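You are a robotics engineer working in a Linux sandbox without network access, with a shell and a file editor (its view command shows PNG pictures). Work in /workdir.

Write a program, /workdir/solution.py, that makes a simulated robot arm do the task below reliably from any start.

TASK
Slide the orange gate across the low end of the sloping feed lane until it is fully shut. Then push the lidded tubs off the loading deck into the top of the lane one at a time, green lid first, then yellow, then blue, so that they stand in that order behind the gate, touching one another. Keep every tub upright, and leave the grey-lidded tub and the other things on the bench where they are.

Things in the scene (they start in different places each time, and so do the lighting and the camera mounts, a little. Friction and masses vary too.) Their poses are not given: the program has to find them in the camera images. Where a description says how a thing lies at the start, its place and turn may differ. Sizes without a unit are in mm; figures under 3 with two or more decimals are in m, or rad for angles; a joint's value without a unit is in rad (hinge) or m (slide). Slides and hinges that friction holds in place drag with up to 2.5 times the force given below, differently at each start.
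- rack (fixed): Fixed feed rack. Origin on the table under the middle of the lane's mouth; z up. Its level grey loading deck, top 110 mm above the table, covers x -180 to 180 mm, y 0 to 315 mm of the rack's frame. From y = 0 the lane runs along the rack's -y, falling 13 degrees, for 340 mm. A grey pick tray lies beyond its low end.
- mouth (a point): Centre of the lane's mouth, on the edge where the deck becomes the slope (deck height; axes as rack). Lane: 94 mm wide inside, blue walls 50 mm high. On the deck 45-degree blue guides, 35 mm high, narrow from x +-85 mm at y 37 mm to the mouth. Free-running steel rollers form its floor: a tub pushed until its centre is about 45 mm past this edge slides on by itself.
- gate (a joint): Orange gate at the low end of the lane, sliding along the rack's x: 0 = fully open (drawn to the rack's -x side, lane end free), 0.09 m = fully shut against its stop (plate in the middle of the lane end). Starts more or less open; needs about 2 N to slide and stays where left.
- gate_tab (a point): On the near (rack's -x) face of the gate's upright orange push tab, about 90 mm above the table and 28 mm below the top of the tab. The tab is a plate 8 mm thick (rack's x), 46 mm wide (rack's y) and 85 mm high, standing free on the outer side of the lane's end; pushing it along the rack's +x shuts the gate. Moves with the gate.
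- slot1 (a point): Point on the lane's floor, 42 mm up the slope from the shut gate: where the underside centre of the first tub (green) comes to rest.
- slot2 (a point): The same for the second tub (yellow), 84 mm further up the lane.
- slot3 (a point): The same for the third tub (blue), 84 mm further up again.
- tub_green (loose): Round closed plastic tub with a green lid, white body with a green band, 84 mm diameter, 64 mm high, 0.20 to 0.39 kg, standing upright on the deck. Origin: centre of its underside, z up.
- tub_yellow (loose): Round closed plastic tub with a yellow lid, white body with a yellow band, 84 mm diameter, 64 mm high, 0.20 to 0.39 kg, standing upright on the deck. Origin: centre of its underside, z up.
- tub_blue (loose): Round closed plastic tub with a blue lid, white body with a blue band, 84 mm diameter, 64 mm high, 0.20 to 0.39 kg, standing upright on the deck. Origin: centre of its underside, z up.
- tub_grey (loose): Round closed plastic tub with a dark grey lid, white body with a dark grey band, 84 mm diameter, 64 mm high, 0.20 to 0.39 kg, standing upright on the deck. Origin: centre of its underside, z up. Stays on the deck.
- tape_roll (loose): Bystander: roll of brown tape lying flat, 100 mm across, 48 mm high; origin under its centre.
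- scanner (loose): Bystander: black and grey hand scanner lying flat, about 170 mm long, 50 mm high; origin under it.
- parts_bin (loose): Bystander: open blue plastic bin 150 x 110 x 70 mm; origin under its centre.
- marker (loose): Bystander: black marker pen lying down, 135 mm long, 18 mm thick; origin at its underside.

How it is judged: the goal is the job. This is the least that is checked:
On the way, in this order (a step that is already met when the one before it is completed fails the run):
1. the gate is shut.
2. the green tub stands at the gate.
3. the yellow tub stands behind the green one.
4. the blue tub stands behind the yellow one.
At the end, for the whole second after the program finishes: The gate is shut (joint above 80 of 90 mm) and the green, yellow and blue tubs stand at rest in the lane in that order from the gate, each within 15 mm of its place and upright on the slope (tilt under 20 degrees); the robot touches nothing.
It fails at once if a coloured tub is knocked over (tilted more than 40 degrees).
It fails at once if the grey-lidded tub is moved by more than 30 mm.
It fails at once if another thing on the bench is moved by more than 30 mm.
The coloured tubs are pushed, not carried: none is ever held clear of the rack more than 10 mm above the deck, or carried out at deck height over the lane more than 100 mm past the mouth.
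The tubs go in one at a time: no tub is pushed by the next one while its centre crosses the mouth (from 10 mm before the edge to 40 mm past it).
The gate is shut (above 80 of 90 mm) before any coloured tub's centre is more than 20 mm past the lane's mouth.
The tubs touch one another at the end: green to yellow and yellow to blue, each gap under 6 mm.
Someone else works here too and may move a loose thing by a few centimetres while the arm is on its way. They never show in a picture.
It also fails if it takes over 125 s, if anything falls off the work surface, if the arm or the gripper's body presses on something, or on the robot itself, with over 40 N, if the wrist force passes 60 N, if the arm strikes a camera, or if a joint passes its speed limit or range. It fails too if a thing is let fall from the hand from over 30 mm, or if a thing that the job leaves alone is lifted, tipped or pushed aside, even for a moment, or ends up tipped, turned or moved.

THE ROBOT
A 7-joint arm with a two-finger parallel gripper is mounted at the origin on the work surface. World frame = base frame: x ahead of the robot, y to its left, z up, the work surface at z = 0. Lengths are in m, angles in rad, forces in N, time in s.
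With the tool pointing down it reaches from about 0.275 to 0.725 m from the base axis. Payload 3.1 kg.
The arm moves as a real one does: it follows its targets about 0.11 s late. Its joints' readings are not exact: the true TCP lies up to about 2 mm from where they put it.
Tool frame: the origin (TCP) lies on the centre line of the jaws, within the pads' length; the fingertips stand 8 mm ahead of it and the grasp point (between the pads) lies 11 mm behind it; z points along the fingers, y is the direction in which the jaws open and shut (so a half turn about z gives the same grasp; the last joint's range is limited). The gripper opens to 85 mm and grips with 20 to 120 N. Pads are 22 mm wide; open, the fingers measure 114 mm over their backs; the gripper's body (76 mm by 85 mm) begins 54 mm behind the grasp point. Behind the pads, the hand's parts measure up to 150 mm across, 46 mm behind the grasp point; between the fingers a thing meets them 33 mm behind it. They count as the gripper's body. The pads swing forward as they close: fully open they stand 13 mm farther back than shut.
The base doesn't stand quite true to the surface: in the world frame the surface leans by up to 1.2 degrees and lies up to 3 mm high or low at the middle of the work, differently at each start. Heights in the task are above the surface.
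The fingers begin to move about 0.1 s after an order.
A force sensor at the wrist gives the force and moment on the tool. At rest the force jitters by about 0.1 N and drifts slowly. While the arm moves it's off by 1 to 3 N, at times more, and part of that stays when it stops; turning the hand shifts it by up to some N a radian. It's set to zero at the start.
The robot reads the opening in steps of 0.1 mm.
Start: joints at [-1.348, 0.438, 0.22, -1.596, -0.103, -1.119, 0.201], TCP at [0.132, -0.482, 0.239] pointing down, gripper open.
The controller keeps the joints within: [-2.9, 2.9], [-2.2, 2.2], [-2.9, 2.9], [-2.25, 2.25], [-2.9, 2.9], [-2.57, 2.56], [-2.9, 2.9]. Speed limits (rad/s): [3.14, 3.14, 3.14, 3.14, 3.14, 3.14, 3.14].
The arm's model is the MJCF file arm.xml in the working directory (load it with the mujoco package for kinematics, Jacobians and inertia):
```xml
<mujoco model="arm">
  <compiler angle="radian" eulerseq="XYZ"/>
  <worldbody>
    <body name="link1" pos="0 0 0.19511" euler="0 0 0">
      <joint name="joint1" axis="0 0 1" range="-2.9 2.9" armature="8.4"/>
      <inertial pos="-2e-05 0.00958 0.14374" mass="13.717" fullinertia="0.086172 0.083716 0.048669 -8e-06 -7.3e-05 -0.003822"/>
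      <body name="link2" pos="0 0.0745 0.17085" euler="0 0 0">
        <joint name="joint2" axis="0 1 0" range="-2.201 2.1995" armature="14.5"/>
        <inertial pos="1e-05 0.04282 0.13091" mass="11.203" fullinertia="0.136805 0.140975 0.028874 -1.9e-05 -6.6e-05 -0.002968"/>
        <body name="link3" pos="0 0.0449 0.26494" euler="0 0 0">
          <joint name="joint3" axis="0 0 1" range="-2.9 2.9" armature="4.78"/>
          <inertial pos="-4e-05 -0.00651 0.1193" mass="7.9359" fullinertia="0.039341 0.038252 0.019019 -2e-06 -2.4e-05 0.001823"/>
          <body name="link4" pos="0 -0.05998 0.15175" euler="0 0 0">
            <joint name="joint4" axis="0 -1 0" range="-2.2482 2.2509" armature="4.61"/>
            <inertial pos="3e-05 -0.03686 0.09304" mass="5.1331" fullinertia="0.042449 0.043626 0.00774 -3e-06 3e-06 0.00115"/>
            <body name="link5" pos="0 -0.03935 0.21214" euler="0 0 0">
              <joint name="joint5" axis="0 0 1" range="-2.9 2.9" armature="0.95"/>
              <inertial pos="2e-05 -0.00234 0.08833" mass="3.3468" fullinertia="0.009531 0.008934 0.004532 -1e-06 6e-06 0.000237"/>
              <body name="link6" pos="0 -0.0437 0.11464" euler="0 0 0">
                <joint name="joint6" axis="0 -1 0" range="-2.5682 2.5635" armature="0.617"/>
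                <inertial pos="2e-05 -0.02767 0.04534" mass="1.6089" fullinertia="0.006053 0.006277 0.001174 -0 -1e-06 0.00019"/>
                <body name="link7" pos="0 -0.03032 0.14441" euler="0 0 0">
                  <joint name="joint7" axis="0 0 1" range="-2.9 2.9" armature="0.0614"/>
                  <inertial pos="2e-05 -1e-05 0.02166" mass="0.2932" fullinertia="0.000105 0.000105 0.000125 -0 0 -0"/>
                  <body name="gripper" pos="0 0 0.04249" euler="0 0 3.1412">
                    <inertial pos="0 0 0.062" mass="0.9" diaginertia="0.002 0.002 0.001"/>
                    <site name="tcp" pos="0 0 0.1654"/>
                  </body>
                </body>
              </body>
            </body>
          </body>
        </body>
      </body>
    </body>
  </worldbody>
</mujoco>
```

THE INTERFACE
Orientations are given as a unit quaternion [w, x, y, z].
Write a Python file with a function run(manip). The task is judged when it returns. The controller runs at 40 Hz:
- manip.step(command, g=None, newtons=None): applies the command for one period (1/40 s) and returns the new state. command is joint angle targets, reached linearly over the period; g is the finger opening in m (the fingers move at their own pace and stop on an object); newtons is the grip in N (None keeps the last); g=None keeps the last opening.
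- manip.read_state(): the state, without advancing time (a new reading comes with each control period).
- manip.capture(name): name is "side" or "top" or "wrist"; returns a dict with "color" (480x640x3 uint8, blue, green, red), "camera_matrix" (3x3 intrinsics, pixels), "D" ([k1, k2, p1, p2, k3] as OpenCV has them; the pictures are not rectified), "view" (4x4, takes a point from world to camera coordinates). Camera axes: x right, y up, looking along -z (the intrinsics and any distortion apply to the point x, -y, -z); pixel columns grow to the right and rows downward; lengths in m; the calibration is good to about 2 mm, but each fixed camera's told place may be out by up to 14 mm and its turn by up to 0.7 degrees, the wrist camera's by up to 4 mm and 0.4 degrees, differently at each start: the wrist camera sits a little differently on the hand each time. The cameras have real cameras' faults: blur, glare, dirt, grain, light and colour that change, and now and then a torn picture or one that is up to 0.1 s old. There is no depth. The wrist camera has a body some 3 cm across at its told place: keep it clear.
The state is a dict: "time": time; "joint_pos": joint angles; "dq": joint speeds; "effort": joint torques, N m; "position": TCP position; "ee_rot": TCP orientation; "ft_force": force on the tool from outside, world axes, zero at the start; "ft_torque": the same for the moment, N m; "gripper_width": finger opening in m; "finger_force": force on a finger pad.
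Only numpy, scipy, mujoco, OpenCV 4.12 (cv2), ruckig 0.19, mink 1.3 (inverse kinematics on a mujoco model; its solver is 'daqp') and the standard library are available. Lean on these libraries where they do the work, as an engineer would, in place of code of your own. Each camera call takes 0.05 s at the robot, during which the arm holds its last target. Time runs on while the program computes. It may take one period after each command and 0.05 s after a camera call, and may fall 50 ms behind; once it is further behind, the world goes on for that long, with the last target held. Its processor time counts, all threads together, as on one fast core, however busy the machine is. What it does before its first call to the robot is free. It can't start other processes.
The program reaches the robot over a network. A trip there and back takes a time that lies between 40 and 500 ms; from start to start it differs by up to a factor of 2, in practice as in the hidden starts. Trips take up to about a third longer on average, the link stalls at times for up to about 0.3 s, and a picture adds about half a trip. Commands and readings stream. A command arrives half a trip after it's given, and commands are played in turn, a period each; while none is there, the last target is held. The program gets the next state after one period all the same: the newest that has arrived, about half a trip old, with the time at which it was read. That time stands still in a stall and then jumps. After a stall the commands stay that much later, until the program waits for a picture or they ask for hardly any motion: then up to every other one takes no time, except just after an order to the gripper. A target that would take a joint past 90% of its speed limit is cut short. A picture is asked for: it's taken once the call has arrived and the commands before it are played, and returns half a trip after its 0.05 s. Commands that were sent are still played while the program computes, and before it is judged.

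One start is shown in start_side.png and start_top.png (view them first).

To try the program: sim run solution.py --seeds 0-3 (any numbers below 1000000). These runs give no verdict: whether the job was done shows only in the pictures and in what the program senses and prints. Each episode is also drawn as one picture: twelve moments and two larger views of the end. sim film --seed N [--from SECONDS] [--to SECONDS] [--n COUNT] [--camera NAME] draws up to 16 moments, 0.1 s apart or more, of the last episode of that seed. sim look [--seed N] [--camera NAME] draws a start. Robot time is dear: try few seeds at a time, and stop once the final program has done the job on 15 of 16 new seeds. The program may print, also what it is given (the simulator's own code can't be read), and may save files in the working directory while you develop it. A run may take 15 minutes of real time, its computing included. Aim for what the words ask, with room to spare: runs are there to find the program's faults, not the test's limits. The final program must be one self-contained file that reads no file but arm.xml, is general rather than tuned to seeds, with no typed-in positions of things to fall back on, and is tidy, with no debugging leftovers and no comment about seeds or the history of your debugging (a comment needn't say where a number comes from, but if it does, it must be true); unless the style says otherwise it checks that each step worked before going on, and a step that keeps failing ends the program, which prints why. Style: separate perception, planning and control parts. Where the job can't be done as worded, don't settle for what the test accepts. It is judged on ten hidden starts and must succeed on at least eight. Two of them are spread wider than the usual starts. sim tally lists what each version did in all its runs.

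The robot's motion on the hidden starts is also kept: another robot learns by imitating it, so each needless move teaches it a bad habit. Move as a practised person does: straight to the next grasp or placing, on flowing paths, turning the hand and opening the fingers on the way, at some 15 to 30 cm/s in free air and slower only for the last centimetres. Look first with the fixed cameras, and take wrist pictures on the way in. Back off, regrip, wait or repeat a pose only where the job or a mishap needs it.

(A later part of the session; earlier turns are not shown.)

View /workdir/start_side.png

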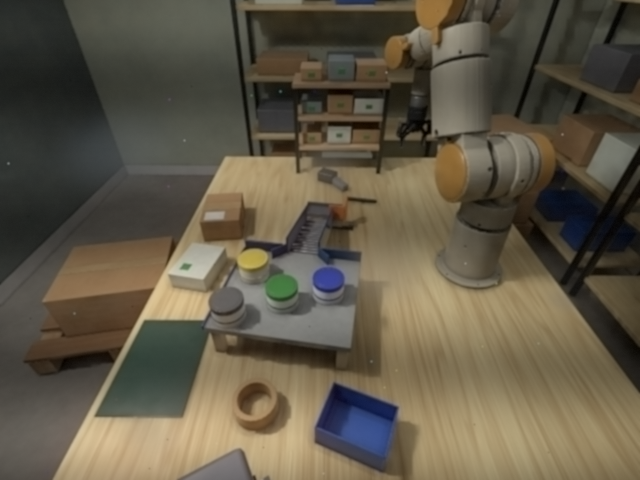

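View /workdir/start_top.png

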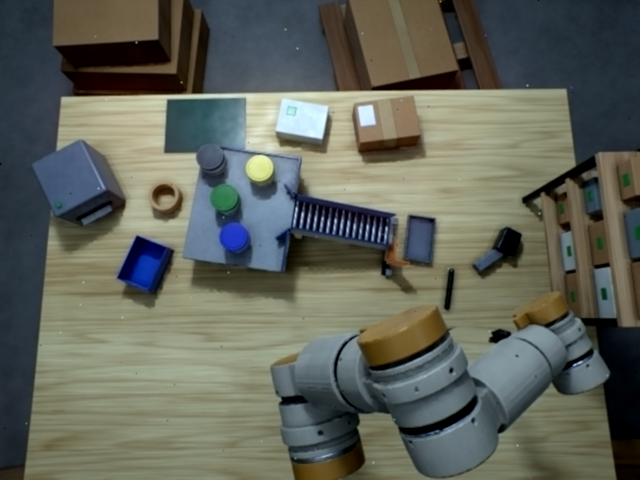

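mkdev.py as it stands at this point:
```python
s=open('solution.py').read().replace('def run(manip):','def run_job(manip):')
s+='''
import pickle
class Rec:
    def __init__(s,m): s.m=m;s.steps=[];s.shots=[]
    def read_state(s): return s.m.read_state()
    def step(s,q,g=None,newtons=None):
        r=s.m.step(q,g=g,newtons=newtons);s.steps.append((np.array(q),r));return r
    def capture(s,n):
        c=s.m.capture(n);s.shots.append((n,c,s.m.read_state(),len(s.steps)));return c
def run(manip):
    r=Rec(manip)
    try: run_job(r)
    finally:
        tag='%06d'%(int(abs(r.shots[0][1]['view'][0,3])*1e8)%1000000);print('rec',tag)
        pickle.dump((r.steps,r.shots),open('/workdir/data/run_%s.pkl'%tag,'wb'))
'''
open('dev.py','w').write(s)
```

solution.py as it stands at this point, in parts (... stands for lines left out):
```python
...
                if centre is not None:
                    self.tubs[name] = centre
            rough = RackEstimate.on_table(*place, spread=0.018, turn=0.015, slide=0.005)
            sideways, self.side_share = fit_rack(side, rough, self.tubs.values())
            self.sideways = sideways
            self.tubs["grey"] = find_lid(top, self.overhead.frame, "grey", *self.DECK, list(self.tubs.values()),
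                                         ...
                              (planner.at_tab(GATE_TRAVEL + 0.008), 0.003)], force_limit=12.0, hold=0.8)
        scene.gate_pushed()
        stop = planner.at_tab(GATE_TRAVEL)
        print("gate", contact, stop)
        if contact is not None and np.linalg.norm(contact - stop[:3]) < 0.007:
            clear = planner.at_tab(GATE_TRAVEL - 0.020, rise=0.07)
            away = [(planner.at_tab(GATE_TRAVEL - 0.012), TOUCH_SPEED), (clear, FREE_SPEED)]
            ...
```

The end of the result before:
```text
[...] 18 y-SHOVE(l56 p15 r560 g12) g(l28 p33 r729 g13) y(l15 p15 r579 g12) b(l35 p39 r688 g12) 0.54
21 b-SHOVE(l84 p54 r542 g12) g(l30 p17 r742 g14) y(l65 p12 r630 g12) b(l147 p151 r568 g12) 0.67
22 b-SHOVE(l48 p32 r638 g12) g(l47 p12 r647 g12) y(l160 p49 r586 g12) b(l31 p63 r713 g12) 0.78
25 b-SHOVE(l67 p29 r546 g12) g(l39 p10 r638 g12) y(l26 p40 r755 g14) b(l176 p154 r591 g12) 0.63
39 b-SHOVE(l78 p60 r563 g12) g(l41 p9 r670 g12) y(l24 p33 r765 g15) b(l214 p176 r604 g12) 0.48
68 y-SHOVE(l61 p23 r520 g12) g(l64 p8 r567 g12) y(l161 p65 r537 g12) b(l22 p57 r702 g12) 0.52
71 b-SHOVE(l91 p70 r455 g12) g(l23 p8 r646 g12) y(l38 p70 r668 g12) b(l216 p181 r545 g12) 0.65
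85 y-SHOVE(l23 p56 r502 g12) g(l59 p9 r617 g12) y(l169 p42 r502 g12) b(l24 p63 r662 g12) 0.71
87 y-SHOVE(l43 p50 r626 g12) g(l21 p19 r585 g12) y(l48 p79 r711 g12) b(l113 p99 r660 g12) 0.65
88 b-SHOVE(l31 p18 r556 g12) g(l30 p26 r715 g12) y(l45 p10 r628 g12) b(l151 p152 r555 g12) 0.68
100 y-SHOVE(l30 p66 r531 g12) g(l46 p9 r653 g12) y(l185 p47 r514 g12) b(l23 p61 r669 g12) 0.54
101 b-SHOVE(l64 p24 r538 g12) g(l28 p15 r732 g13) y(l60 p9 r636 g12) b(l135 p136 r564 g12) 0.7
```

```bash
cd /workdir; python mkdev.py; python - <<'E'
s=open('dev.py').read()
s+='''
_follow=Arm.follow;_route=Planner.push_route;_survey=Scene.survey;count={'gate':0,'push':0}
def follow(self,route,force_limit=25.0,**k):
    if force_limit==12.0 and not count['gate']:
        count['gate']=1;route=route[:2]+[((route[1][0]+route[2][0])/2,.1)];_follow(self,route,hold=.6);return self.state['position']
    return _follow(self,route,force_limit,**k)
Arm.follow=follow
def push_route(self,push):
    r=_route(self,push);count['push']+=1
    if count['push']==1:
        e=1j*(-.012+LEAD);r[-2:]=[(self.pose(e,PUSH_Z,push.yaws[-1]),.05),(self.pose(e+.006j,PUSH_Z,push.yaws[-1]),.05),(self.pose(e+.006j,CLEAR_Z,push.yaws[-1]),.2)]
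    return r
Planner.push_route=push_route
def survey(self):
    _survey(self);self.tubs['green']=self.tubs['green']+[.0,.04];self.tubs['blue']=self.tubs['blue']+[-.05,.085]
Scene.survey=survey
'''
open('mishap.py','w').write(s)
E
sim run mishap.py --seeds 3
```

```text
seed 3: ran (38.59 s, 0.91 s of it while the program computed)
  peaks (forces smoothed over 0.04 s; joint_speed as a share of its limit): {'wrist_N': 22.13, 'joint_speed': 0.49}
  printed:
    gate [ 0.33827063 -0.30320922  0.10170877] [ 0.37503207 -0.31292275  0.10204423 -0.23986047]
    gate [ 0.37508032 -0.30905919  0.1036312 ] [ 0.37528473 -0.31028721  0.10473932 -0.24013372]
    13.9 green True 0.15 {'grey', 'green', 'yellow'} {'green': [65.0, 112.0], 'yellow': [-27.0, 246.0], 'blue': [-142.0, 233.0], 'grey': [127.0, 271.0]}
    19.4 yellow True 0.25 {'grey', 'yellow'} {'yellow': [-27.0, 247.0], 'blue': [-142.0, 233.0], 'grey': [124.0, 270.0]}
    26.6 blue True 0.29 set() {'blue': [-142.0, 233.0], 'grey': [124.0, 270.0]}
    28.0 blue True 0.29 set() {'blue': [-142.0, 233.0], 'grey': [124.0, 270.0]}
    The blue tub is not where it should be; looking for it.
    31.1 blue True 0.21 {'blue'} {'blue': [-98.0, 143.0], 'grey': [124.0, 270.0]}
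    Done: the gate is shut and the green, yellow and blue tubs stand behind it.
    rec 604663
seed 3 drawn, picture: /workdir/pics/film_15_3.png
1 run
```

```bash
cd /workdir; cp solution.py solution_dbg.py; python - <<'E'
import re
s=open('solution.py').read()
def rep(a,b):
    global s
    assert s.count(a)==1,(a,s.count(a)); s=s.replace(a,b)
s=re.sub(r'^ *(find_lid\.(info|votes)|find_tips\.info|self\.sideways) = .*\n','',s,flags=re.M)
rep("sideways, self.side_share =","sideways, _ =")
rep('        print("gate", contact, stop)\n','')
s=re.sub(r'^ *print\(round\(arm.*\n','',s,flags=re.M)
open('solution.py','w').write(s)
E
cat solution.py | sed -n 1,470p
```

```bash
cd /workdir; sed -n '471,$p' solution.py; awk 'length>120{print FILENAME":"NR": "length}' solution.py
```

```text
"""Shut the feed lane's gate, then push the green, yellow and blue tubs into the lane.

Perception  fits a box model of the rack, and circles for the lids, to camera pictures.
Planning    picks a clear curved push for each tub, first moving aside a tub that blocks it.
Control     turns waypoints into smooth, force-guarded joint targets.

Lengths are in m, angles in rad. The rack frame used here has its origin at the mouth, on the
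deck. A hand pose is (x, y, z, yaw), pointing down, with the wrist camera on the side yaw points to.
"""
import functools
import itertools
from collections import namedtuple

import cv2
import mink
import mujoco
import numpy as np
from scipy.ndimage import convolve1d
from scipy.spatial.transform import Rotation

cv2.setNumThreads(1)


class TaskError(Exception):
    """A step has failed and cannot be put right."""


def transform(xyz=(0, 0, 0), rpy=(0, 0, 0)):
    T = np.eye(4)
    T[:3, :3] = Rotation.from_euler("xyz", rpy).as_matrix()
    T[:3, 3] = xyz
    return T


def apply(T, points):
    return points @ T[:3, :3].T + T[:3, 3]


def unit(angle):
    return np.stack([np.cos(angle), np.sin(angle)], -1)


def at_height(xy, z):
    return np.concatenate([xy, np.broadcast_to(z, xy.shape[:-1])[..., None]], -1)


# ---------------------------------------------------------------------------------------------
# Shapes of the things
# ---------------------------------------------------------------------------------------------

ORDER = ("green", "yellow", "blue")
TUB_RADIUS, TUB_HEIGHT, LID_DEPTH = 0.042, 0.064, 0.012

DECK_HEIGHT, DECK_HALF_WIDTH, DECK_LENGTH = 0.110, 0.180, 0.315
WALL, LANE_HALF_WIDTH, GUIDE_LENGTH = 0.006, 0.047, 0.053
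SLOPE_ANGLE = np.radians(13)
SLOPE = transform(rpy=(SLOPE_ANGLE, 0, 0))      # the lane's floor; the gate stands square to it
GATE_Y, GATE_TRAVEL = -0.320, 0.090             # the gate's uphill face, in the slope frame
TAB_X = -0.128                                  # the tab's near face with the gate fully open
TAB_POINT = apply(SLOPE, np.array([TAB_X, GATE_Y - 0.023, 0.063]))
SLOTS = {name: GATE_Y + TUB_RADIUS * (2 * i + 1) for i, name in enumerate(ORDER)}

# tint: +1 bluer than its surroundings, -1 redder, 0 only hides things. slides: part of the gate.
Box = namedtuple("Box", "frame low high tint slides")


def rack_boxes():
    def box(frame, a, b, tint, slides=False):
        return Box(frame, np.minimum(a, b), np.maximum(a, b), tint, slides)

    deck, half, lane = np.eye(4), DECK_HALF_WIDTH, LANE_HALF_WIDTH
    boxes = [box(deck, (-half, 0, -0.012), (half, DECK_LENGTH, 0), 1),
             box(deck, (half, 0, 0), (half + WALL, DECK_LENGTH, 0.004), 1),
             box(SLOPE, (TAB_X, GATE_Y - WALL, 0.004), (TAB_X + 0.067, GATE_Y, 0.060), -1, True),
             box(SLOPE, (TAB_X, GATE_Y - 0.045, 0.006), (TAB_X + 0.007, GATE_Y, 0.090), -1, True)]
    for side in (-1, 1):
        guide = transform((side * lane, 0, 0), (0, 0, -side * np.pi / 4))
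        inner, outer, end = side * lane, side * (lane + WALL), GATE_Y + 0.004
        boxes += [box(SLOPE, (inner, end, 0.049), (outer, 0, 0.050), 1),
                  box(SLOPE, (inner, end, -0.020), (outer, 0, 0.048), 0),
                  box(deck, (side * 0.060, 0, 0), (side * half, WALL, 0.035), 1),
                  box(guide, (0, 0, 0), (side * 0.004, GUIDE_LENGTH, 0.035), 1)]
    return boxes


RACK = rack_boxes()


# ---------------------------------------------------------------------------------------------
# Perception
# ---------------------------------------------------------------------------------------------

# The hand in a wrist picture, in pixels: the shut fingertips' outline with the camera exactly at
# its told place, and a region that covers the hand whether shut or half open.
TIPS_OUTLINE = np.array([(317, 335), (317, 311), (322, 305), (334, 305), (334, 292), (369, 292),
                         (373, 305), (383, 305), (390, 311), (400, 333)], float)
HAND_REGION = np.array([(20, 480), (180, 342), (243, 330), (248, 286), (445, 286),
                        (490, 328), (575, 338), (640, 380), (640, 480)])
TIPS = np.array([0.0154, -0.0198, -0.1554])     # the fingertips in the wrist camera's frame


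class Picture:
    """A camera picture with its geometry."""

    def __init__(self, shot, tips_shift=None):
        """tips_shift, for the wrist camera, is how far the fingertips appear from their told place."""
        self.bgr = shot["color"].astype(np.float32)
        self.K, self.D, self.view = shot["camera_matrix"], shot["D"], shot["view"]
        self.usable = np.zeros(self.bgr.shape[:2], np.uint8)
        self.usable[3:-3, 3:-3] = 1
        self.pivot = apply(np.linalg.inv(self.view), TIPS)
        if tips_shift is not None:
            cv2.fillPoly(self.usable, [HAND_REGION + np.round(tips_shift).astype(int)], 0)
            self.view = transform((*(tips_shift * (-1, 1) * TIPS[2] / self.K[0, 0]), 0)) @ self.view

    def eye(self, frame):
        """The camera's place in the given frame."""
        return np.linalg.inv(self.view @ frame)[:3, 3]

    def pixel_size(self, frame, xy):
        """How wide a pixel is on a lid at the given place."""
        return np.linalg.norm(self.eye(frame) - np.r_[xy, TUB_HEIGHT]) / self.K[0, 0]

    def project(self, frame, points):
        p = apply(self.view @ frame, points)
        depth = np.maximum(-p[..., 2], 1e-3)
        x, y = p[..., 0] / depth, -p[..., 1] / depth
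        k1, k2, p1, p2, k3 = self.D
        r2 = np.minimum(x * x + y * y, 1.5)
        radial = 1 + r2 * (k1 + r2 * (k2 + r2 * k3))
        u = x * radial + 2 * p1 * x * y + p2 * (r2 + 2 * x * x)
        v = y * radial + 2 * p2 * x * y + p1 * (r2 + 2 * y * y)
        return np.stack([u, v], -1) * np.diag(self.K)[:2] + self.K[:2, 2]

    def shows(self, uv):
        return sample(self.usable, uv, cv2.INTER_NEAREST) > 0

    def blueness(self, blur):
        b, _, r = cv2.split(cv2.GaussianBlur(self.bgr, (0, 0), blur))
        return (b - r) / (b + r + 40)


def sample(image, uv, interpolation=cv2.INTER_LINEAR):
    """The image's values at an (n, 2) or (m, n, 2) array of pixel positions."""
    values = cv2.remap(image, uv.reshape(-1, *uv.shape[-2:]).astype(np.float32), None, interpolation)
    return values.reshape(uv.shape[:-1] + image.shape[2:])


def plane_grid(low, high, step):
    return np.stack(np.meshgrid(*[np.arange(a, b, step) for a, b in zip(low, high)]), -1)


def drops(profiles):
    """How far each profile falls about each of its samples, the outer two at either end left out."""
    return profiles[:, :-4] - profiles[:, 4:]


def strongest(strength, offsets):
    """For each row of drops, the offset of its peak and its height (zero if it has no peak)."""
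    best = strength.argmax(1)
    inside = (best > 0) & (best < strength.shape[1] - 1)
    weight = (strength - 0.8 * strength.max(1, keepdims=True)).clip(0) + 1e-12
    weight *= np.abs(np.arange(strength.shape[1]) - best[:, None]) <= 2
    return weight @ offsets[2:-2] / weight.sum(1), strength.max(1) * inside


def robust_fit(A, b, information, pull):
    """Solve A x = b (unit noise, with outliers) under a Gaussian prior centred on pull."""
    x, weight = pull, np.ones(len(b))
    for _ in range(8):
        total = information + (A.T * weight) @ A
        x = np.linalg.solve(total, information @ pull + (A.T * weight) @ b)
        weight = 1 / (1 + (A @ x - b) ** 2) ** 1.5
    return x, total, np.count_nonzero(np.abs(A @ x - b) < 1)


def find_tips(shot):
    """How far, in pixels, the shut fingertips appear from where the told camera place puts them."""
    brightness = cv2.log(cv2.GaussianBlur(shot["color"].astype(np.float32).mean(-1), (0, 0), 0.7) + 10)
    sides = np.diff(TIPS_OUTLINE, axis=0)
    side = np.repeat(np.arange(len(sides)), np.round(np.linalg.norm(sides, axis=1) / 2).astype(int))
    along = np.concatenate([(np.arange(n) + 0.5) / n for n in np.bincount(side)])
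    points = TIPS_OUTLINE[side] + along[:, None] * sides[side]
    outward = (sides[:, ::-1] * (1, -1) / np.linalg.norm(sides, axis=1, keepdims=True))[side]
    shifts = plane_grid((-16, -16), (16.5, 16.5), 0.5).reshape(-1, 1, 2)
    contrast = sample(brightness, points + shifts + outward) - sample(brightness, points + shifts - outward)
    score = np.tanh(contrast / 0.5).mean(1)
    return shifts[score.argmax(), 0] if score.max() > 0.3 else np.zeros(2)


class Outline:
    """Points along the edges of a set of boxes."""

    def __init__(self, boxes, spacing):
        self.boxes, rows = boxes, []
        for box, axis, a, b in itertools.product(boxes, range(3), (0, 1), (0, 1)):
            axes, size = box.frame[:3, :3].T, box.high - box.low
            j, k = (axis + 1) % 3, (axis + 2) % 3
            count = round(size[axis] / spacing) if box.tint else 0
            for share in (np.arange(count) + 0.5) / max(count, 1):
                point = apply(box.frame, box.low + size * np.roll([share, a, b], axis))
                rows.append((point, axes[axis], (2 * a - 1) * axes[j], (2 * b - 1) * axes[k],
                             box.tint, (box.slides, 0, 0)))
        self.points, self.along, self.face1, self.face2, self.tint, self.slide = map(np.array, zip(*rows))

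    def silhouette(self, picture, frame, gate=0.0, tubs=()):
        """Indices of the silhouette points in sight, their pixels and outward image normals."""
        eye, points = picture.eye(frame), self.points + gate * self.slide
        sight = eye - points
        on_rim = ((sight * self.face1).sum(1) > 0) != ((sight * self.face2).sum(1) > 0)
        index = np.flatnonzero(on_rim & picture.shows(picture.project(frame, points)))
        points, sight = points[index], sight[index]
        hidden = np.zeros(len(index), bool)
        for box in self.boxes:
            start = (points - box.frame[:3, 3] - (gate * box.slides, 0, 0)) @ box.frame[:3, :3]
            ray = sight @ box.frame[:3, :3] + 1e-12
            a, b = (box.low + 2e-4 - start) / ray, (box.high - 2e-4 - start) / ray
            hidden |= np.minimum(a, b).max(1).clip(0) < np.maximum(a, b).min(1)
        for centre, z in itertools.product(tubs, np.linspace(0, TUB_HEIGHT, 3)):
            crossing = points + sight * ((z - points[:, 2:]) / sight[:, 2:]).clip(0)
            hidden |= np.linalg.norm(crossing[:, :2] - centre, axis=1) < TUB_RADIUS + 0.004
        index, points = index[~hidden], points[~hidden]
        uv = picture.project(frame, points)
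        normal = (picture.project(frame, points + 1e-4 * self.along[index]) - uv)[:, ::-1] * (1, -1)
        outward = picture.project(frame, points + 1e-4 * (self.face1 + self.face2)[index]) - uv
        normal *= np.sign((normal * outward).sum(1, keepdims=True))
        return index, uv, normal / (np.linalg.norm(normal, axis=1, keepdims=True) + 1e-12)


RACK_OUTLINE = Outline(RACK, 0.006)


class RackEstimate:
    """The rack as one camera sees it, with a covariance.

    The state is x, y, z, roll, pitch, yaw, the gate's slide, and the error in the hand's told turn.
    """

    def __init__(self, mean, covariance):
        self.mean, self.covariance = mean, covariance
        self.frame, self.yaw, self.gate = transform(mean[:3], mean[3:6]), mean[5], mean[6]

    @classmethod
    def on_table(cls, x, y, yaw, gate, spread, turn, slide, twist=1e-4):
        sigma = np.array([spread, spread, 0.004, 0.009, 0.009, turn, slide, twist])
        return cls(np.array([x, y, DECK_HEIGHT, 0, 0, yaw, gate, 0]), np.diag(sigma ** 2))

    def loosened(self, sigma):
        return RackEstimate(self.mean, self.covariance + np.diag(np.square(sigma)))

    def seen_in(self, picture):
        """The rack's frame as it appears in the picture."""
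        return transform(picture.pivot, (0, 0, self.mean[7])) @ transform(-picture.pivot) @ self.frame


def search_rack(picture):
    """A rough rack estimate: the best match of its plan view, at any turn, ahead of the robot."""
    step, middle = 0.01, np.array([0.5, 0.0])
    cells = plane_grid((-0.45, -0.45), (0.455, 0.455), step)
    blueness = picture.blueness(1.2)
    blueness = blueness.clip(*np.percentile(blueness, (25, 90)).tolist())
    grid = plane_grid(middle - 0.75, middle + 0.755, step)
    overhead = sample(blueness, picture.project(np.eye(4), at_height(grid, DECK_HEIGHT)))
    best = (-np.inf,)
    for yaw in np.radians(np.arange(-180, 180, 4)):
        x, y = np.moveaxis(cells @ unit(np.array([yaw, yaw + np.pi / 2])).T, -1, 0)

        def region(margin):
            deck = (np.abs(x) < DECK_HALF_WIDTH + margin) & (y > -margin) & (y < DECK_LENGTH + margin)
            return deck | (np.abs(x) < LANE_HALF_WIDTH + WALL + margin) & (y > GATE_Y) & (y < 0.01)

        inside, surround = region(0) & ~region(-0.05), region(0.04) & ~region(0)
        plan = (inside / inside.sum() - surround / surround.sum()).astype(np.float32)
        _, score, _, cell = cv2.minMaxLoc(cv2.matchTemplate(overhead, plan, cv2.TM_CCORR))
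        best = max(best, (score, *(grid[cell[::-1]] - cells[0, 0]), yaw))
    return RackEstimate.on_table(*best[1:], gate=0.01, spread=0.01, turn=0.03, slide=0.015)


def fit_rack(picture, prior, tubs=()):
    """Fit the rack's outline to colour edges. Returns the estimate and the share of edges found."""
    outline, state = RACK_OUTLINE, prior.mean.copy()
    information = np.linalg.inv(prior.covariance)
    blueness = picture.blueness(0.8)

    def linearise():
        """The outline points in sight, and how their pixels move with the state."""
        now, *nudged = (RackEstimate(s, None) for s in state + 1e-4 * np.eye(9, 8, -1))
        index, uv, normal = outline.silhouette(picture, now.seen_in(picture), now.gate, tubs)
        moved = [picture.project(rack.seen_in(picture), outline.points[index] + rack.gate * outline.slide[index])
                 for rack in nudged]
        return index, uv, normal, (np.array(moved) - uv) / 1e-4

    # Grid searches along the least certain directions, first for the whole rack and then for the
    # gate alone, bring the edges within reach.
    smooth = cv2.GaussianBlur(blueness, (0, 0), 1.2)
    slope = cv2.merge([cv2.Sobel(smooth, -1, *order) * picture.usable for order in ((1, 0), (0, 1))])
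    whole = np.linalg.cholesky(prior.covariance).T
    for moves, most in ((whole, (12, 12, 2, 2)), (np.eye(8)[6:7] * np.sqrt(prior.covariance[6, 6]), (30,))):
        index, uv, normal, effect = linearise()
        effect = np.tensordot(moves, effect, 1)
        keep = np.flatnonzero(np.abs(effect).any((0, 2)))
        if len(keep) < 8:
            continue
        keep = keep[::1 + len(keep) // 160]
        mix, size, _ = np.linalg.svd(effect[:, keep].reshape(len(moves), -1), full_matrices=False)
        halves = np.ceil(size[:len(most)] / np.sqrt(len(keep))).astype(int).clip(1, most)
        grid = np.meshgrid(*[np.linspace(-1, 1, 2 * half + 1) * min(3.5, 1.5 * half) for half in halves])
        trials = np.stack(grid, -1).reshape(-1, len(most)) @ mix.T[:len(most)]
        inward = (-normal * outline.tint[index, None])[keep].astype(np.float32)
        edge = np.einsum("tpk,pk->tp", sample(slope, uv[keep] + np.tensordot(trials, effect[:, keep], 1)), inward)
        score = np.tanh(edge / 0.2).mean(1) - 0.003 * np.square(trials).sum(1)
        state += trials[score.argmax()] @ moves

    for reach in (7.0, 5.0, 3.0, 3.0):
        index, uv, normal, effect = linearise()
        if len(index) < 30:
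            return prior, 0.0
        offsets = np.arange(-reach - 1, reach + 1.1, 0.5)
        profiles = sample(blueness, uv[:, None] + normal[:, None] * offsets[:, None])
        offset, contrast = strongest(drops(profiles) * outline.tint[index, None], offsets)
        found, noise, alike = contrast > 0.025, 1.5, 4     # so many neighbours share one error
        change, total, inliers = robust_fit((effect * normal).sum(-1).T[found] / noise, offset[found] / noise,
                                            alike * information, prior.mean - state)
        state += change
    return RackEstimate(state, np.linalg.inv(total / alike)), inliers / len(index)


CELL, LID_BORDER = 0.002, TUB_RADIUS + 0.008     # of the grids on which lids are looked for


def lid_colour(bgr, name):
    """By how much the named lid's colour stands out in each pixel."""
    b, g, r = np.moveaxis(bgr, -1, 0)
    if name == "yellow":
        return np.minimum(r, g) - b
    return g - np.maximum(r, b) if name == "green" else b - np.maximum(r, g)


def lid_votes(picture, frame, name, grid, z):
    """For each place of the grid, how much of the named lid's rim lies around it at height z (0 to 1)."""
    uv = picture.project(frame, at_height(grid, z))
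    visible = cv2.erode(picture.shows(uv).astype(np.float32), np.ones((5, 5)))
    image = cv2.log(cv2.GaussianBlur(sample(picture.bgr, uv), (0, 0), 1.0) + 25)
    around = plane_grid((-LID_BORDER, -LID_BORDER), (LID_BORDER + CELL / 2,) * 2, CELL) @ (1, 1j)
    width = max(CELL, 0.8 * picture.pixel_size(frame, grid.mean((0, 1))))
    ring = np.exp(-0.5 * ((np.abs(around) - TUB_RADIUS) / width) ** 2)
    ring /= ring.sum()
    inward = -np.exp(1j * np.angle(around))

    def slope(values):
        return cv2.Sobel(values, -1, 1, 0) + 1j * cv2.Sobel(values, -1, 0, 1)

    if name == "grey":      # lighter or darker than what is behind it: squaring drops an edge's sign
        edge, kernel, weight = np.square(slope(image)).sum(-1), ring * inward ** 2, 1.0
        edge /= np.abs(edge) + 0.1
    else:
        colours = {lid: lid_colour(image, lid) for lid in ORDER}
        edge, kernel = slope(colours[name]), ring * inward
        edge /= np.hypot(np.abs(edge), 0.3)
        right_colour = visible * (colours[name] >= np.max(list(colours.values()), 0).clip(0.04))
        middle = (round(1.4 * TUB_RADIUS / CELL),) * 2
        weight = (1.5 * cv2.blur(right_colour, middle) / (cv2.blur(visible, middle) + 0.01)).clip(0, 1)
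    votes = sum(cv2.filter2D(part(edge) * visible, -1, part(kernel)) for part in (np.real, np.imag))
    return weight * votes / np.sqrt(cv2.filter2D(visible, -1, ring).clip(0.3))


def find_lid(picture, frame, name, low, high, taken=(), second_view=None, least=22):
    """The centre of the named tub standing on the frame's xy plane between low and high, or None.

    It keeps clear of the places taken, and at least so many of 72 points on its rim must be seen.
    A second view (picture, frame) from low down tells a tub from the round shadow of another.
    """
    grid = plane_grid(np.subtract(low, LID_BORDER), np.add(high, LID_BORDER), CELL)
    votes = lid_votes(picture, frame, name, grid, TUB_HEIGHT - LID_DEPTH / 3)
    if second_view:
        second = sum(lid_votes(*second_view, name, grid, z) for z in (TUB_HEIGHT, TUB_HEIGHT - LID_DEPTH))
        peaks = votes == cv2.dilate(votes, np.ones((7, 7)))
        votes = peaks * (votes + cv2.dilate(second, np.ones((9, 9)))) / 2
    votes *= ((grid >= low) & (grid <= high)).all(-1)
    for other in taken:
        votes *= np.linalg.norm(grid - other, axis=-1) > 2 * TUB_RADIUS - 0.005
    centre = grid[np.unravel_index(votes.argmax(), votes.shape)]

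    eye, pixel = picture.eye(frame), picture.pixel_size(frame, centre)
    spokes = unit(np.linspace(0, 2 * np.pi, 72, endpoint=False))
    tolerance = max(0.0015, 0.8 * pixel)
    information = np.diag(np.array([0.01, 0.01, tolerance / 3]) ** -2)      # x, y and radius
    for reach in (0.007 + 1.5 * pixel, 0.004 + 1.5 * pixel):
        offsets = np.arange(-reach, reach, max(0.0005, pixel / 3))
        near_side = spokes @ (eye[:2] - centre) > TUB_RADIUS     # there the lid's skirt shows
        rim = centre + spokes[:, None] * (TUB_RADIUS + offsets[:, None])
        uv = picture.project(frame, at_height(rim, (TUB_HEIGHT - LID_DEPTH * near_side)[:, None]))
        in_sight, colours = picture.shows(uv).all(1), sample(picture.bgr, uv)
        colours = colours / (colours.mean((1, 2), keepdims=True) + 25)
        strength = np.linalg.norm(drops(colours), axis=-1) if name == "grey" else drops(lid_colour(colours, name))
        offset, contrast = strongest(strength, offsets)
        found = in_sight & (contrast > 0.03)
        change, _, on_circle = robust_fit(at_height(spokes, 1.0)[found] / tolerance, offset[found] / tolerance,
                                          information, np.zeros(3))
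        centre = centre + change[:2]
    needed = max(least, (0.3 if votes.max() > 0.5 else 0.45) * in_sight.sum())
    return centre if votes.max() > 0.3 and on_circle >= needed else None


class Scene:
    """What is known of the rack and the tubs. Tubs are kept in the rack frame."""

    DECK = (-DECK_HALF_WIDTH + 0.005, -0.07), (DECK_HALF_WIDTH - 0.025, DECK_LENGTH - 0.005)  # and the mouth
    DRIFT = (0.0025, 0.0025, 0.002, 0.002, 0.002, 0.001, 0.002, 0.002)   # between two wrist pictures
    MOVED = 0.065                                                       # by someone else, at most

    def __init__(self, manip):
        self.manip = manip
        self.overhead = None    # the rack as the top camera sees it, that camera's errors included
        self.rack = None        # the rack as the wrist camera sees it, which is what the hand goes by
        self.tubs = {}          # the tubs that are not yet in their slots, and the grey one
        self.seen = set()       # those of them measured in the latest wrist picture
        self.rough = set()      # those of them known only from the top camera
        self.tips_shift = None  # the wrist camera's mounting error, measured on the shut fingertips

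    def survey(self):
        """Find the rack, the gate and all four tubs with the fixed cameras."""
        for _ in range(4):
            top, side = Picture(self.manip.capture("top")), Picture(self.manip.capture("side"))
            self.overhead, share = fit_rack(top, search_rack(top))
            place, self.tubs = self.overhead.mean[[0, 1, 5, 6]], {}
            for name in ORDER:
                centre = find_lid(top, self.overhead.frame, name, *self.DECK, self.tubs.values())
                if centre is not None:
                    self.tubs[name] = centre
            rough = RackEstimate.on_table(*place, spread=0.018, turn=0.015, slide=0.005)
            sideways, _ = fit_rack(side, rough, self.tubs.values())
            self.tubs["grey"] = find_lid(top, self.overhead.frame, "grey", *self.DECK, list(self.tubs.values()),
                                         (side, sideways.frame))
            if share > 0.3 and len(self.tubs) == 4 and self.tubs["grey"] is not None:
                self.rack = RackEstimate.on_table(*place, spread=0.012, turn=0.008, slide=0.008, twist=0.02)
                self.rough = set(self.tubs)
                return
        raise TaskError("the fixed cameras do not show the rack with its four tubs")

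    def look_at_gate(self):
        """Measure the lane's end and the gate with the wrist camera. True if they were made out."""
        shot = self.manip.capture("wrist")
        self.tips_shift = find_tips(shot)
        estimate, share = fit_rack(Picture(shot, self.tips_shift), self.rack.loosened(self.DRIFT))
        if share > 0.35:
            self.rack = estimate
        return share > 0.35

    def gate_pushed(self):
        """The gate is now taken to be shut, but is looked for along all its travel."""
        self.rack = self.rack.loosened(GATE_TRAVEL / 3 * np.eye(8)[6])
        self.rack = RackEstimate(np.r_[self.rack.mean[:6], GATE_TRAVEL, self.rack.mean[7]], self.rack.covariance)

    def waiting(self):
        return [name for name in ORDER if name in self.tubs]

    def find_near(self, picture, frame, name, within, **options):
        low, high = np.clip(self.tubs[name] + [[-within], [within]], *self.DECK)
        return find_lid(picture, frame, name, low, high, **options)

    def track_from_above(self, picture, names, within=MOVED):
        """Notice tubs that have left their last places. Returns the names of the tubs found."""
        found = {name: self.find_near(picture, self.overhead.frame, name, within) for name in names}
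        for name, centre in found.items():
            if centre is not None and np.linalg.norm(centre - self.tubs[name]) > 0.008:
                self.tubs[name] = centre
                self.rough.add(name)
        return {name for name, centre in found.items() if centre is not None}
```

```text
    def look_at_deck(self, within=MOVED):
        """Measure the rack and the tubs under the hand with the wrist camera."""
        picture = Picture(self.manip.capture("wrist"), self.tips_shift)
        estimate, share = fit_rack(picture, self.rack.loosened(self.DRIFT), self.tubs.values())
        if share > 0.25:
            self.rack = estimate
        frame = self.rack.seen_in(picture)
        found = {name: self.find_near(picture, frame, name, within) for name in self.waiting()}
        found["grey"] = self.find_near(picture, frame, "grey", 0.012, least=26)
        if found["grey"] is None:       # shadows look like it, so a move takes strong evidence
            taken = [self.tubs[name] if found[name] is None else found[name] for name in self.waiting()]
            found["grey"] = self.find_near(picture, frame, "grey", self.MOVED, taken=taken, least=45)
        found = {name: centre for name, centre in found.items() if centre is not None}

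        # Where both cameras saw a tub, their difference corrects what only the top camera saw.
        errors = [self.tubs[name] - found[name] for name in self.rough & found.keys()]
        errors = [error for error in errors if np.linalg.norm(error) < 0.012]
        if errors:
            error = np.mean(errors, 0)
            self.overhead.frame = self.overhead.frame @ transform((*error, 0))
            self.tubs.update({name: self.tubs[name] - error for name in self.rough & self.tubs.keys()})
        self.tubs.update(found)
        self.seen = set(found)
        self.rough -= self.seen

    def look_at_lane(self):
        """Check the lane with the top camera. Returns the first tub pushed in that is not in its slot."""
        picture, ahead = Picture(self.manip.capture("top")), None
        self.track_from_above(picture, self.waiting())
        for name in (name for name in ORDER if name not in self.tubs):
            slot = np.array([0, SLOTS[name]])
            centre = find_lid(picture, self.overhead.frame @ SLOPE, name, slot - (0.02, 0.03), slot + (0.02, 0.03))
            if centre is None or abs(centre[1] - slot[1]) > 0.018:
                return name
            if ahead is not None and np.linalg.norm(centre - ahead) > 2 * TUB_RADIUS + 0.008:
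                return name
            ahead = centre
        return None

    def search(self, name):
        """Look for a tub all over the deck and in the mouth with both cameras. True if it is there."""
        self.tubs.setdefault(name, np.zeros(2))
        from_above = self.track_from_above(Picture(self.manip.capture("top")), [name], np.inf)
        self.look_at_deck(np.inf)
        return name in from_above | self.seen


# ---------------------------------------------------------------------------------------------
# Planning
# ---------------------------------------------------------------------------------------------
# A tub is pushed with the jaws half open, so that it nests between the two fingers' edges and
# follows the hand round curves. Places on the deck are complex numbers x + iy here.

OPENING = 0.042
FINGER_HALF_WIDTH, FINGERTIP = 0.011, 0.007
LEAD = np.sqrt(TUB_RADIUS ** 2 - (OPENING / 2) ** 2) + FINGER_HALF_WIDTH    # TCP to tub centre
HAND_HALF_DEPTH, HAND_HALF_SPAN = 0.013, OPENING / 2 + 0.017                # below lid height
SKEW = np.radians(18)                   # the tub stays nested when pushed this far off centre
ENTRY, RELEASE = 0.010j, -0.066j        # a feed runs straight from the one to the other
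GUIDE = LANE_HALF_WIDTH + GUIDE_LENGTH * np.exp(0.25j * np.pi) * np.array([0, 0.5, 1])
FRONT_WALL = np.linspace(0.1, DECK_HALF_WIDTH, 4) + 1j * WALL
UPRIGHT_REACH, LEANING_REACH = 0.70, 0.85

PUSH_Z, CLEAR_Z, LOOK_Z = 0.031 + FINGERTIP, 0.105 + FINGERTIP, 0.160       # TCP above the deck
FREE_SPEED, DOWN_SPEED, PUSH_SPEED, TOUCH_SPEED = 0.26, 0.14, 0.11, 0.07

IMPOSSIBLE, EXTRA_PUSH, EXTRA_LOOK, TURN_COST = 100.0, 0.35, 0.15, 0.025   # in metres of pushing

# Along the push: the tub's centre, the way the fingers face and the hand's yaw in the rack frame.
# gap: the room left on landing. feeds: into the lane, not aside.
Push = namedtuple("Push", "name track heading yaws gap feeds cost")


def after(tubs, push):
    """Where the tubs on the deck should stand once the push is done."""
    if push.feeds:
        return {name: centre for name, centre in tubs.items() if name != push.name}
    return {**tubs, push.name: np.array([push.track[-1].real, push.track[-1].imag])}


def squeeze(clearance, wanted, least, weight):
    """The cost of having less clearance than wanted; with less than least the push is ruled out."""
    return weight * (1 - clearance / wanted).clip(0) ** 2 + IMPOSSIBLE * (clearance < least)


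def closest_approach(clearance):
    """The least clearance along each track, not counting a close start that the tub moves away from."""
    return np.where(clearance < clearance[:, :1] - 0.0005, clearance, 1.0).min(1)


def segment_distance(points, a, b):
    return np.abs(points - a - (b - a) * ((points - a) / (b - a)).real.clip(0, 1))


class Candidates:
    """Ways of pushing one tub, a row each, with what each costs on an empty deck."""

    def __init__(self, track, heading, gap, margin):
        self.track, self.heading, self.gap, self.margin = track, heading, gap, margin
        self.yaws = np.unwrap(np.angle(1j * heading)) + np.pi / 2       # the camera behind the hand
        self.cost = np.zeros(len(track))
        self.facing = np.c_[heading[:, 0], heading].conj()
        self.hand = np.c_[track[:, 0] - gap * heading[:, 0], track] - LEAD * self.facing.conj()

    def subset(self, rows):
        return Candidates(*(a[rows] for a in (self.track, self.heading, self.gap, self.margin)))

    def hand_distance(self, point):
        local = (point - self.hand) * self.facing
        return np.hypot((np.abs(local.real) - HAND_HALF_DEPTH).clip(0),
                        (np.abs(local.imag) - HAND_HALF_SPAN).clip(0))

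    def crowding(self, name, place):
        """The cost of landing near, and passing near, another tub."""
        hand = self.hand_distance(place) - self.margin[:, None] - TUB_RADIUS
        passing = np.minimum(closest_approach(np.abs(self.track - place) - 2 * TUB_RADIUS), hand.min(1))
        if name == "grey":
            return squeeze(hand[:, 0], 0.020, 0.006, 0.5) + squeeze(passing, 0.020, 0.006, 0.5)
        return squeeze(hand[:, 0], 0.014, 0.004, 0.5) + squeeze(passing, 0.010, -0.025, 0.5)

    def cost_among(self, tubs, name):
        return self.cost + sum(self.crowding(other, at) for other, at in tubs.items() if other != name)

    def push(self, name, row, feeds, cost):
        return Push(name, self.track[row], self.heading[row], self.yaws[row], self.gap[row], feeds, cost)


class Planner:
    """Chooses pushes, and lays out the hand's routes as lists of (pose, speed) in the world."""

    def __init__(self, rack, hand_yaw=None):
        self.frame, self.yaw, self.gate = rack.frame, rack.yaw, rack.gate
        self.hand_yaw = np.pi / 2 if hand_yaw is None else hand_yaw - rack.yaw

    def in_world(self, places):
        return complex(*self.frame[:2, 3]) + places * np.exp(1j * self.yaw)

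    def overturned(self, ways):
        """Which of the ways turn the hand beyond the last joint's range."""
        return (self.yaw + ways.yaws - np.angle(self.in_world(ways.hand[:, 1:])) > 2.95).any(1)

    def candidates(self, track, direction, fade):
        """Ways to follow the tracks, costed by length, turning, the rack's walls and the arm's reach.

        In a tight spot the hand may land closer, or askew of the push by an angle that fades out.
        """
        start, steps = track[0, 0], np.abs(np.diff(track))
        turns = np.abs(np.angle(direction[:, 1:] / direction[:, :-1]))
        folded = np.abs(track.real) + 1j * track.imag
        walls = np.minimum(segment_distance(folded, *GUIDE[[0, -1]]),
                           segment_distance(folded, *FRONT_WALL[[0, -1]])) - TUB_RADIUS
        off_deck = ((track.real < min(start.real, TUB_RADIUS - DECK_HALF_WIDTH) - 1e-4)
                    | (track.real > max(start.real, DECK_HALF_WIDTH - TUB_RADIUS - 0.005) + 1e-4)
                    | (track.imag > max(start.imag, DECK_LENGTH - TUB_RADIUS) + 1e-4))
        cost = (steps.sum(1) + (TURN_COST * turns + 0.0006 * turns ** 2 / (steps + 1e-6)).sum(1)
                + squeeze(closest_approach(walls), 0.005, -0.003, 0.2)
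                + IMPOSSIBLE * (off_deck.any(1) | (turns * 0.015 > steps).any(1)))

        rows = np.flatnonzero(cost <= max(IMPOSSIBLE, cost.min()))
        row, skew, gap = (v.ravel() for v in np.meshgrid(rows, (-SKEW, 0, SKEW), (0.007, 0.012)))
        track, heading = track[row], direction[row] * np.exp(1j * skew[:, None] * fade)
        reach = np.abs(self.in_world(track - (LEAD + gap[:, None]) * heading)).max(1)
        margin = 0.05 * (reach - UPRIGHT_REACH).clip(0)     # leaning fingers need more room
        ways = Candidates(track, heading, gap + margin, margin)
        posts = np.r_[GUIDE, FRONT_WALL]
        fingers = np.min([ways.hand_distance(post).min(1) for post in np.r_[posts, -posts.conj()]], 0)
        ways.cost = (cost[row] + 0.08 * (gap < 0.01) + 0.1 * (skew != 0) + squeeze(fingers, 0.009, 0.004, 0.3)
                     + squeeze(LEANING_REACH - reach, LEANING_REACH - UPRIGHT_REACH, 0.0, 0.6))
        return ways

    def feeds(self, start):
        """Bezier curves from the tub's place into the mouth."""
        entry = ENTRY if start.imag > 0.04 else 1j * (start.imag - 0.03)
        lengths = abs(start - entry) * np.array([0.15, 0.33, 0.55, 0.8])
        angle, a, b = (v.reshape(-1, 1) for v in np.meshgrid(np.radians(np.arange(-96, 97, 12)), lengths, lengths))
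        p1, p2, t = start - 1j * np.exp(1j * angle) * a, entry + 1j * b, np.linspace(0, 1, 24)
        track = (1 - t) ** 3 * start + 3 * (1 - t) ** 2 * t * p1 + 3 * (1 - t) * t ** 2 * p2 + t ** 3 * entry
        tangent = (1 - t) ** 2 * (p1 - start) + 2 * (1 - t) * t * (p2 - p1) + t ** 2 * (entry - p2)
        ways = self.candidates(track, np.exp(1j * np.angle(tangent)), fade=np.cos(t * np.pi / 2) ** 2)
        ways.cost += TURN_COST * np.abs(ways.yaws[:, 0] - self.hand_yaw) + IMPOSSIBLE * self.overturned(ways)
        return ways

    def shoves(self, start):
        """Short straight pushes that leave the tub on the deck, clear of the mouth."""
        angle, length = (v.reshape(-1, 1) for v in
                         np.meshgrid(np.radians(np.arange(0, 360, 12)), [0.015, 0.03, 0.045, 0.06, 0.08, 0.1]))
        track = start + np.exp(1j * angle) * length * np.linspace(0, 1, 8)
        ways = self.candidates(track, np.exp(1j * angle) * np.ones(8), fade=np.ones(8))
        ways.yaws -= np.pi * np.round((ways.yaws - self.hand_yaw) / np.pi)      # either way round will do
        ways.yaws -= np.pi * self.overturned(ways)[:, None]
        turning = 2 * np.abs(ways.yaws[:, 0] - self.hand_yaw) + np.abs(ways.yaws[:, 0] - np.pi / 2)
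        ways.cost += EXTRA_PUSH + TURN_COST * turning + IMPOSSIBLE * (ways.track[:, -1].imag < 0.07)
        return ways

    def outlook(self, tubs, feeds):
        """The cost of feeding all waiting tubs in order, a blocked one counting as one more push."""
        total, left = 0.0, dict(tubs)
        for name in (name for name in ORDER if name in tubs):
            ways = feeds(left.pop(name))
            blocked = sum((ways.crowding(other, at) for other, at in left.items() if other != "grey"), 0 * ways.cost)
            relieved = np.minimum(blocked, 1.5 * EXTRA_PUSH + 0.1 * np.log1p(blocked))
            total += (ways.cost + ways.crowding("grey", left["grey"]) + relieved).min()
        return total

    def next_push(self, centres, seen=ORDER):
        """The next tub's feed or, if that is blocked, the push that best makes room for it."""
        tubs = {name: complex(*centre) for name, centre in centres.items()}
        waiting = [name for name in ORDER if name in tubs]
        if not waiting:
            return None
        name, feeds = waiting[0], functools.cache(self.feeds)
        ways = feeds(tubs[name])
        cost = ways.cost_among(tubs, name)
        direct = ways.push(name, cost.argmin(), True, cost.min())
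        if direct.cost < min(ways.cost.min() + EXTRA_PUSH + 0.03, IMPOSSIBLE):
            return direct

        def without(other):
            return {key: at for key, at in tubs.items() if key != other}

        options = []
        if direct.cost < IMPOSSIBLE:
            options.append(direct._replace(cost=direct.cost + self.outlook(without(name), feeds)))
        as_it_stands = self.outlook(tubs, feeds)
        for other in waiting[1:] if options else waiting:
            shoves = self.shoves(tubs[other])
            effort = shoves.cost_among(tubs, other) + EXTRA_LOOK * (other not in seen)
            ends, rows = shoves.track[:, -1], effort.argsort()
            rows = rows[np.unique(ends[rows], return_index=True)[1]]    # the best way to each place
            rows = rows[effort[rows] < IMPOSSIBLE]
            if other == name:
                promise = 3 * np.abs(ends[rows] - 0.5j * DECK_LENGTH)
            else:
                rest = ways.cost_among(without(other), name)
                best = rest.argsort()[:60]
                likely = ways.subset(best)
                promise = np.array([(rest[best] + likely.crowding(other, ends[row])).min() for row in rows])
            for row in rows[np.argsort(effort[rows] + promise)[:4]]:
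                outlook = self.outlook({**tubs, other: ends[row]}, feeds)
                if outlook < as_it_stands - 0.02:
                    options.append(shoves.push(other, row, False, effort[row] + outlook))
        if not options:
            raise TaskError(f"there is no room to push the {name} tub")
        return min(options, key=lambda push: push.cost)

    def pose(self, place, z, yaw):
        return np.r_[apply(self.frame, np.array([place.real, place.imag, z])), self.yaw + yaw]

    def to_look(self, push):
        """To where the wrist camera sees the tub and the landing place, or the lane is left in view."""
        if push is None:
            return [(self.pose(0.09j, CLEAR_Z + 0.02, np.pi / 2), FREE_SPEED)]
        yaw = push.yaws[0]
        focus = push.track[0] - 0.03 * push.heading[0]
        return [(self.pose(focus - 0.04 * np.exp(1j * yaw), LOOK_Z, yaw), FREE_SPEED)]

    def to_overview(self):
        """To where the two cameras between them see the whole deck and the lane."""
        return [(self.pose(0.11j, LOOK_Z + 0.09, np.pi / 2), FREE_SPEED)]

    def push_route(self, push):
        """Down behind the tub, along its track, and up again."""
        yaws, hands = push.yaws, push.track - LEAD * push.heading
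        landing = hands[0] - push.gap * push.heading[0]
        route = [(self.pose(landing, CLEAR_Z, yaws[0]), FREE_SPEED),
                 (self.pose(landing, PUSH_Z - 0.003, yaws[0]), DOWN_SPEED),
                 (self.pose(hands[0], PUSH_Z, yaws[0]), TOUCH_SPEED)]
        route += [(self.pose(hand, PUSH_Z, yaw), PUSH_SPEED) for hand, yaw in zip(hands[1:], yaws[1:])]
        if push.feeds:
            end = 1j * (min(RELEASE.imag, push.track[-1].imag) + LEAD)
            route.append((self.pose(end, PUSH_Z, yaws[-1]), TOUCH_SPEED))
        else:
            end = hands[-1] - 0.006 * push.heading[-1]
            route += [(self.pose(hands[-1] + 0.003 * push.heading[-1], PUSH_Z, yaws[-1]), TOUCH_SPEED / 2),
                      (self.pose(end, PUSH_Z + 0.002, yaws[-1]), TOUCH_SPEED)]
        return route + [(self.pose(end, CLEAR_Z - 0.01, yaws[-1]), 0.2)]

    def at_tab(self, slide, rise=0.0):
        """The pose in which the shut fingers' edges meet the tab, with the gate slid so far."""
        place = complex(TAB_POINT[0] + slide - FINGER_HALF_WIDTH, TAB_POINT[1])
        return self.pose(place, TAB_POINT[2] + FINGERTIP + 0.002 + rise, 0.0)


# ---------------------------------------------------------------------------------------------
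# Control
# ---------------------------------------------------------------------------------------------

class Arm:
    """Streams smooth motions through waypoints, and stops them on contact."""

    PERIOD = 1 / 40
    BLEND = np.hanning(19) / np.hanning(19).sum()       # rounds off starts, stops and corners
    TURN_RATE = 1.8
    SHOULDER_HEIGHT, HAND_LENGTH, WRIST_REACH = 0.366, 0.352, 0.715

    def __init__(self, manip):
        model = mujoco.MjModel.from_xml_path("arm.xml")
        self.manip, self.state = manip, manip.read_state()
        self.configuration = mink.Configuration(model, self.state["joint_pos"])
        self.hand = mink.FrameTask("tcp", "site", position_cost=1.0, orientation_cost=0.2, lm_damping=1e-3)
        self.posture = mink.PostureTask(model, cost=np.array([0, 0, 0.01, 0, 0.003, 0, 0]) + 1e-4)
        self.posture.set_target(self.state["joint_pos"])
        self.limits = [mink.ConfigurationLimit(model, min_distance_from_limits=0.05)]
        x_axis = Rotation.from_quat(self.state["ee_rot"], scalar_first=True).as_matrix()[:, 0]
        self.pose = np.r_[self.state["position"], np.arctan2(x_axis[1], x_axis[0])]
        self.slack = self.state["joint_pos"] - self.solve(self.pose)    # eased out as the arm sets off
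        self.opening = None

    def target(self, pose):
        """Pointing down, but leaning outwards about the pads where the arm would run out of reach."""
        radius = np.hypot(*pose[:2])
        outwards = np.r_[pose[:2], 0] / radius
        upright = np.sqrt(self.WRIST_REACH ** 2 - (pose[2] + self.HAND_LENGTH - self.SHOULDER_HEIGHT) ** 2)
        lean = 0.008 * np.logaddexp(0, (radius - upright) / 0.008) / (self.HAND_LENGTH - 0.03)
        turn = Rotation.from_rotvec(lean * np.cross(outwards, (0, 0, 1))) * Rotation.from_euler("xz", (np.pi, pose[3]))
        return mink.SE3.from_rotation_and_translation(mink.SO3(turn.as_quat(scalar_first=True)),
                                                      pose[:3] + 0.015 * lean * outwards)

    def solve(self, pose):
        self.hand.set_target(self.target(pose))
        for _ in range(2):
            change = mink.solve_ik(self.configuration, [self.hand, self.posture], 1.0, "daqp",
                                   damping=1e-4, limits=self.limits)
            self.configuration.integrate_inplace(change, 1.0)
        return self.configuration.q

    def step(self, pose):
        self.pose, self.slack = pose, 0.9 * self.slack
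        self.state = self.manip.step(self.solve(pose) + self.slack, g=self.opening)

    def trajectory(self, route):
        poses = np.array([self.pose] + [pose for pose, _ in route])
        legs = np.diff(poses, axis=0)
        durations = np.maximum(np.linalg.norm(legs[:, :3], axis=1) / [speed for _, speed in route],
                               np.abs(legs[:, 3]) / self.TURN_RATE)
        arrivals = np.r_[0, np.cumsum(durations + 1e-6)]
        tail = (len(self.BLEND) // 2 - 1) * self.PERIOD
        times = np.arange(-tail + self.PERIOD, arrivals[-1] + tail + self.PERIOD, self.PERIOD)
        samples = np.stack([np.interp(times, arrivals, column) for column in poses.T], -1)
        return convolve1d(samples, self.BLEND, axis=0, mode="nearest")

    def follow(self, route, force_limit=25.0, hold=0.0, opening=None, opening_from=0.0):
        """Move along the route and hold its end, setting the fingers once the TCP is at opening_from or higher.

        Returns None, or the TCP position at which the force passed the limit.
        """
        force = at_rest = self.manip.read_state()["ft_force"]
        path = self.trajectory(route)
        for pose in itertools.chain(path, [path[-1]] * round(hold / self.PERIOD)):
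            if opening is not None and pose[2] >= opening_from:
                self.opening = opening
            self.step(pose)
            force = (force + self.state["ft_force"]) / 2
            if np.linalg.norm(force - at_rest) > force_limit:
                return self.state["position"]
        return None

    def back_off(self, contact, height):
        """After a bump: back to a little short of where it was felt, then up to the given height."""
        back = contact - self.pose[:3]
        clear = contact + 0.005 * back / max(np.linalg.norm(back), 0.002)
        self.follow([(np.r_[clear, self.pose[3]], DOWN_SPEED),
                     (np.r_[clear[:2], max(height, clear[2]), self.pose[3]], DOWN_SPEED)], force_limit=np.inf)


# ---------------------------------------------------------------------------------------------
# The job
# ---------------------------------------------------------------------------------------------

SETTLE = 0.2    # s at rest before a wrist picture, as the arm lags and the picture may be old
TIME_LIMIT = 110.0  # s, after which no push is begun


def shut_gate(arm, scene):
    """Push the gate until its stop is felt, then move on to the first look at the deck."""
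    for _ in range(3):
        planner = Planner(scene.rack)
        arm.follow([(planner.at_tab(0.0, rise=0.125), FREE_SPEED)], opening=0.0, hold=SETTLE)
        if not any(scene.look_at_gate() for _ in range(2)):
            continue
        planner = Planner(scene.rack)
        behind = planner.gate - 0.015
        onward = planner.to_look(planner.next_push(scene.tubs))
        contact = arm.follow([(planner.at_tab(behind, rise=0.06), FREE_SPEED),
                              (planner.at_tab(behind), DOWN_SPEED),
                              (planner.at_tab(GATE_TRAVEL - 0.002), PUSH_SPEED),
                              (planner.at_tab(GATE_TRAVEL + 0.0045), 0.035),
                              (planner.at_tab(GATE_TRAVEL + 0.008), 0.003)], force_limit=12.0, hold=0.8)
        scene.gate_pushed()
        stop = planner.at_tab(GATE_TRAVEL)
        if contact is not None and np.linalg.norm(contact - stop[:3]) < 0.007:
            clear = planner.at_tab(GATE_TRAVEL - 0.020, rise=0.07)
            away = [(planner.at_tab(GATE_TRAVEL - 0.012), TOUCH_SPEED), (clear, FREE_SPEED)]
            arm.follow(away + onward, force_limit=np.inf, opening=OPENING, opening_from=clear[2])
            return
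        arm.back_off(arm.pose[:3] if contact is None else contact, planner.at_tab(0.0, rise=0.07)[2])
    raise TaskError("the gate could not be shut")


def find_again(arm, scene, name):
    """After a mishap: look over the whole rack for a tub that is not where it should be."""
    print(f"The {name} tub is not where it should be; looking for it.")
    arm.follow(Planner(scene.rack).to_overview())
    if name not in scene.tubs and scene.look_at_lane() is None:
        return
    if not any(scene.search(name) for _ in range(2)):
        raise TaskError(f"the {name} tub is neither in its slot nor to be found on the deck")


def load_tubs(arm, scene):
    """Look, push and move on to the next look, until all three tubs are seen in their slots."""
    unseen = 0
    while arm.state["time"] < TIME_LIMIT:
        astray = scene.look_at_lane() and scene.look_at_lane()      # one bad picture proves nothing
        if astray:
            find_again(arm, scene, astray)
        if not scene.waiting():
            return
        scene.look_at_deck()
        planner = Planner(scene.rack, arm.pose[3])
        push, route = planner.next_push(scene.tubs, scene.seen), []
        unseen = 0 if push.name in scene.seen else unseen + 1
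        if unseen > 6:
            raise TaskError(f"the wrist camera does not make out the {push.name} tub")
        if unseen in (2, 4):
            find_again(arm, scene, push.name)
            continue
        if not unseen:
            route = planner.push_route(push)
            scene.tubs = after(scene.tubs, push)
            push = Planner(scene.rack, route[-1][0][3]).next_push(scene.tubs)
        contact = arm.follow(route + planner.to_look(push))
        if contact is not None:
            print("The hand met something; backing off to look again.")
            arm.back_off(contact, planner.pose(0j, LOOK_Z, 0.0)[2])
    raise TaskError("the tubs are still not all in the lane, and time is running out")


def run(manip):
    arm, scene = Arm(manip), Scene(manip)
    try:
        scene.survey()
        shut_gate(arm, scene)
        load_tubs(arm, scene)
    except TaskError as error:
        print(f"Stopped: {error}.")
    else:
        print("Done: the gate is shut and the green, yellow and blue tubs stand behind it.")
```

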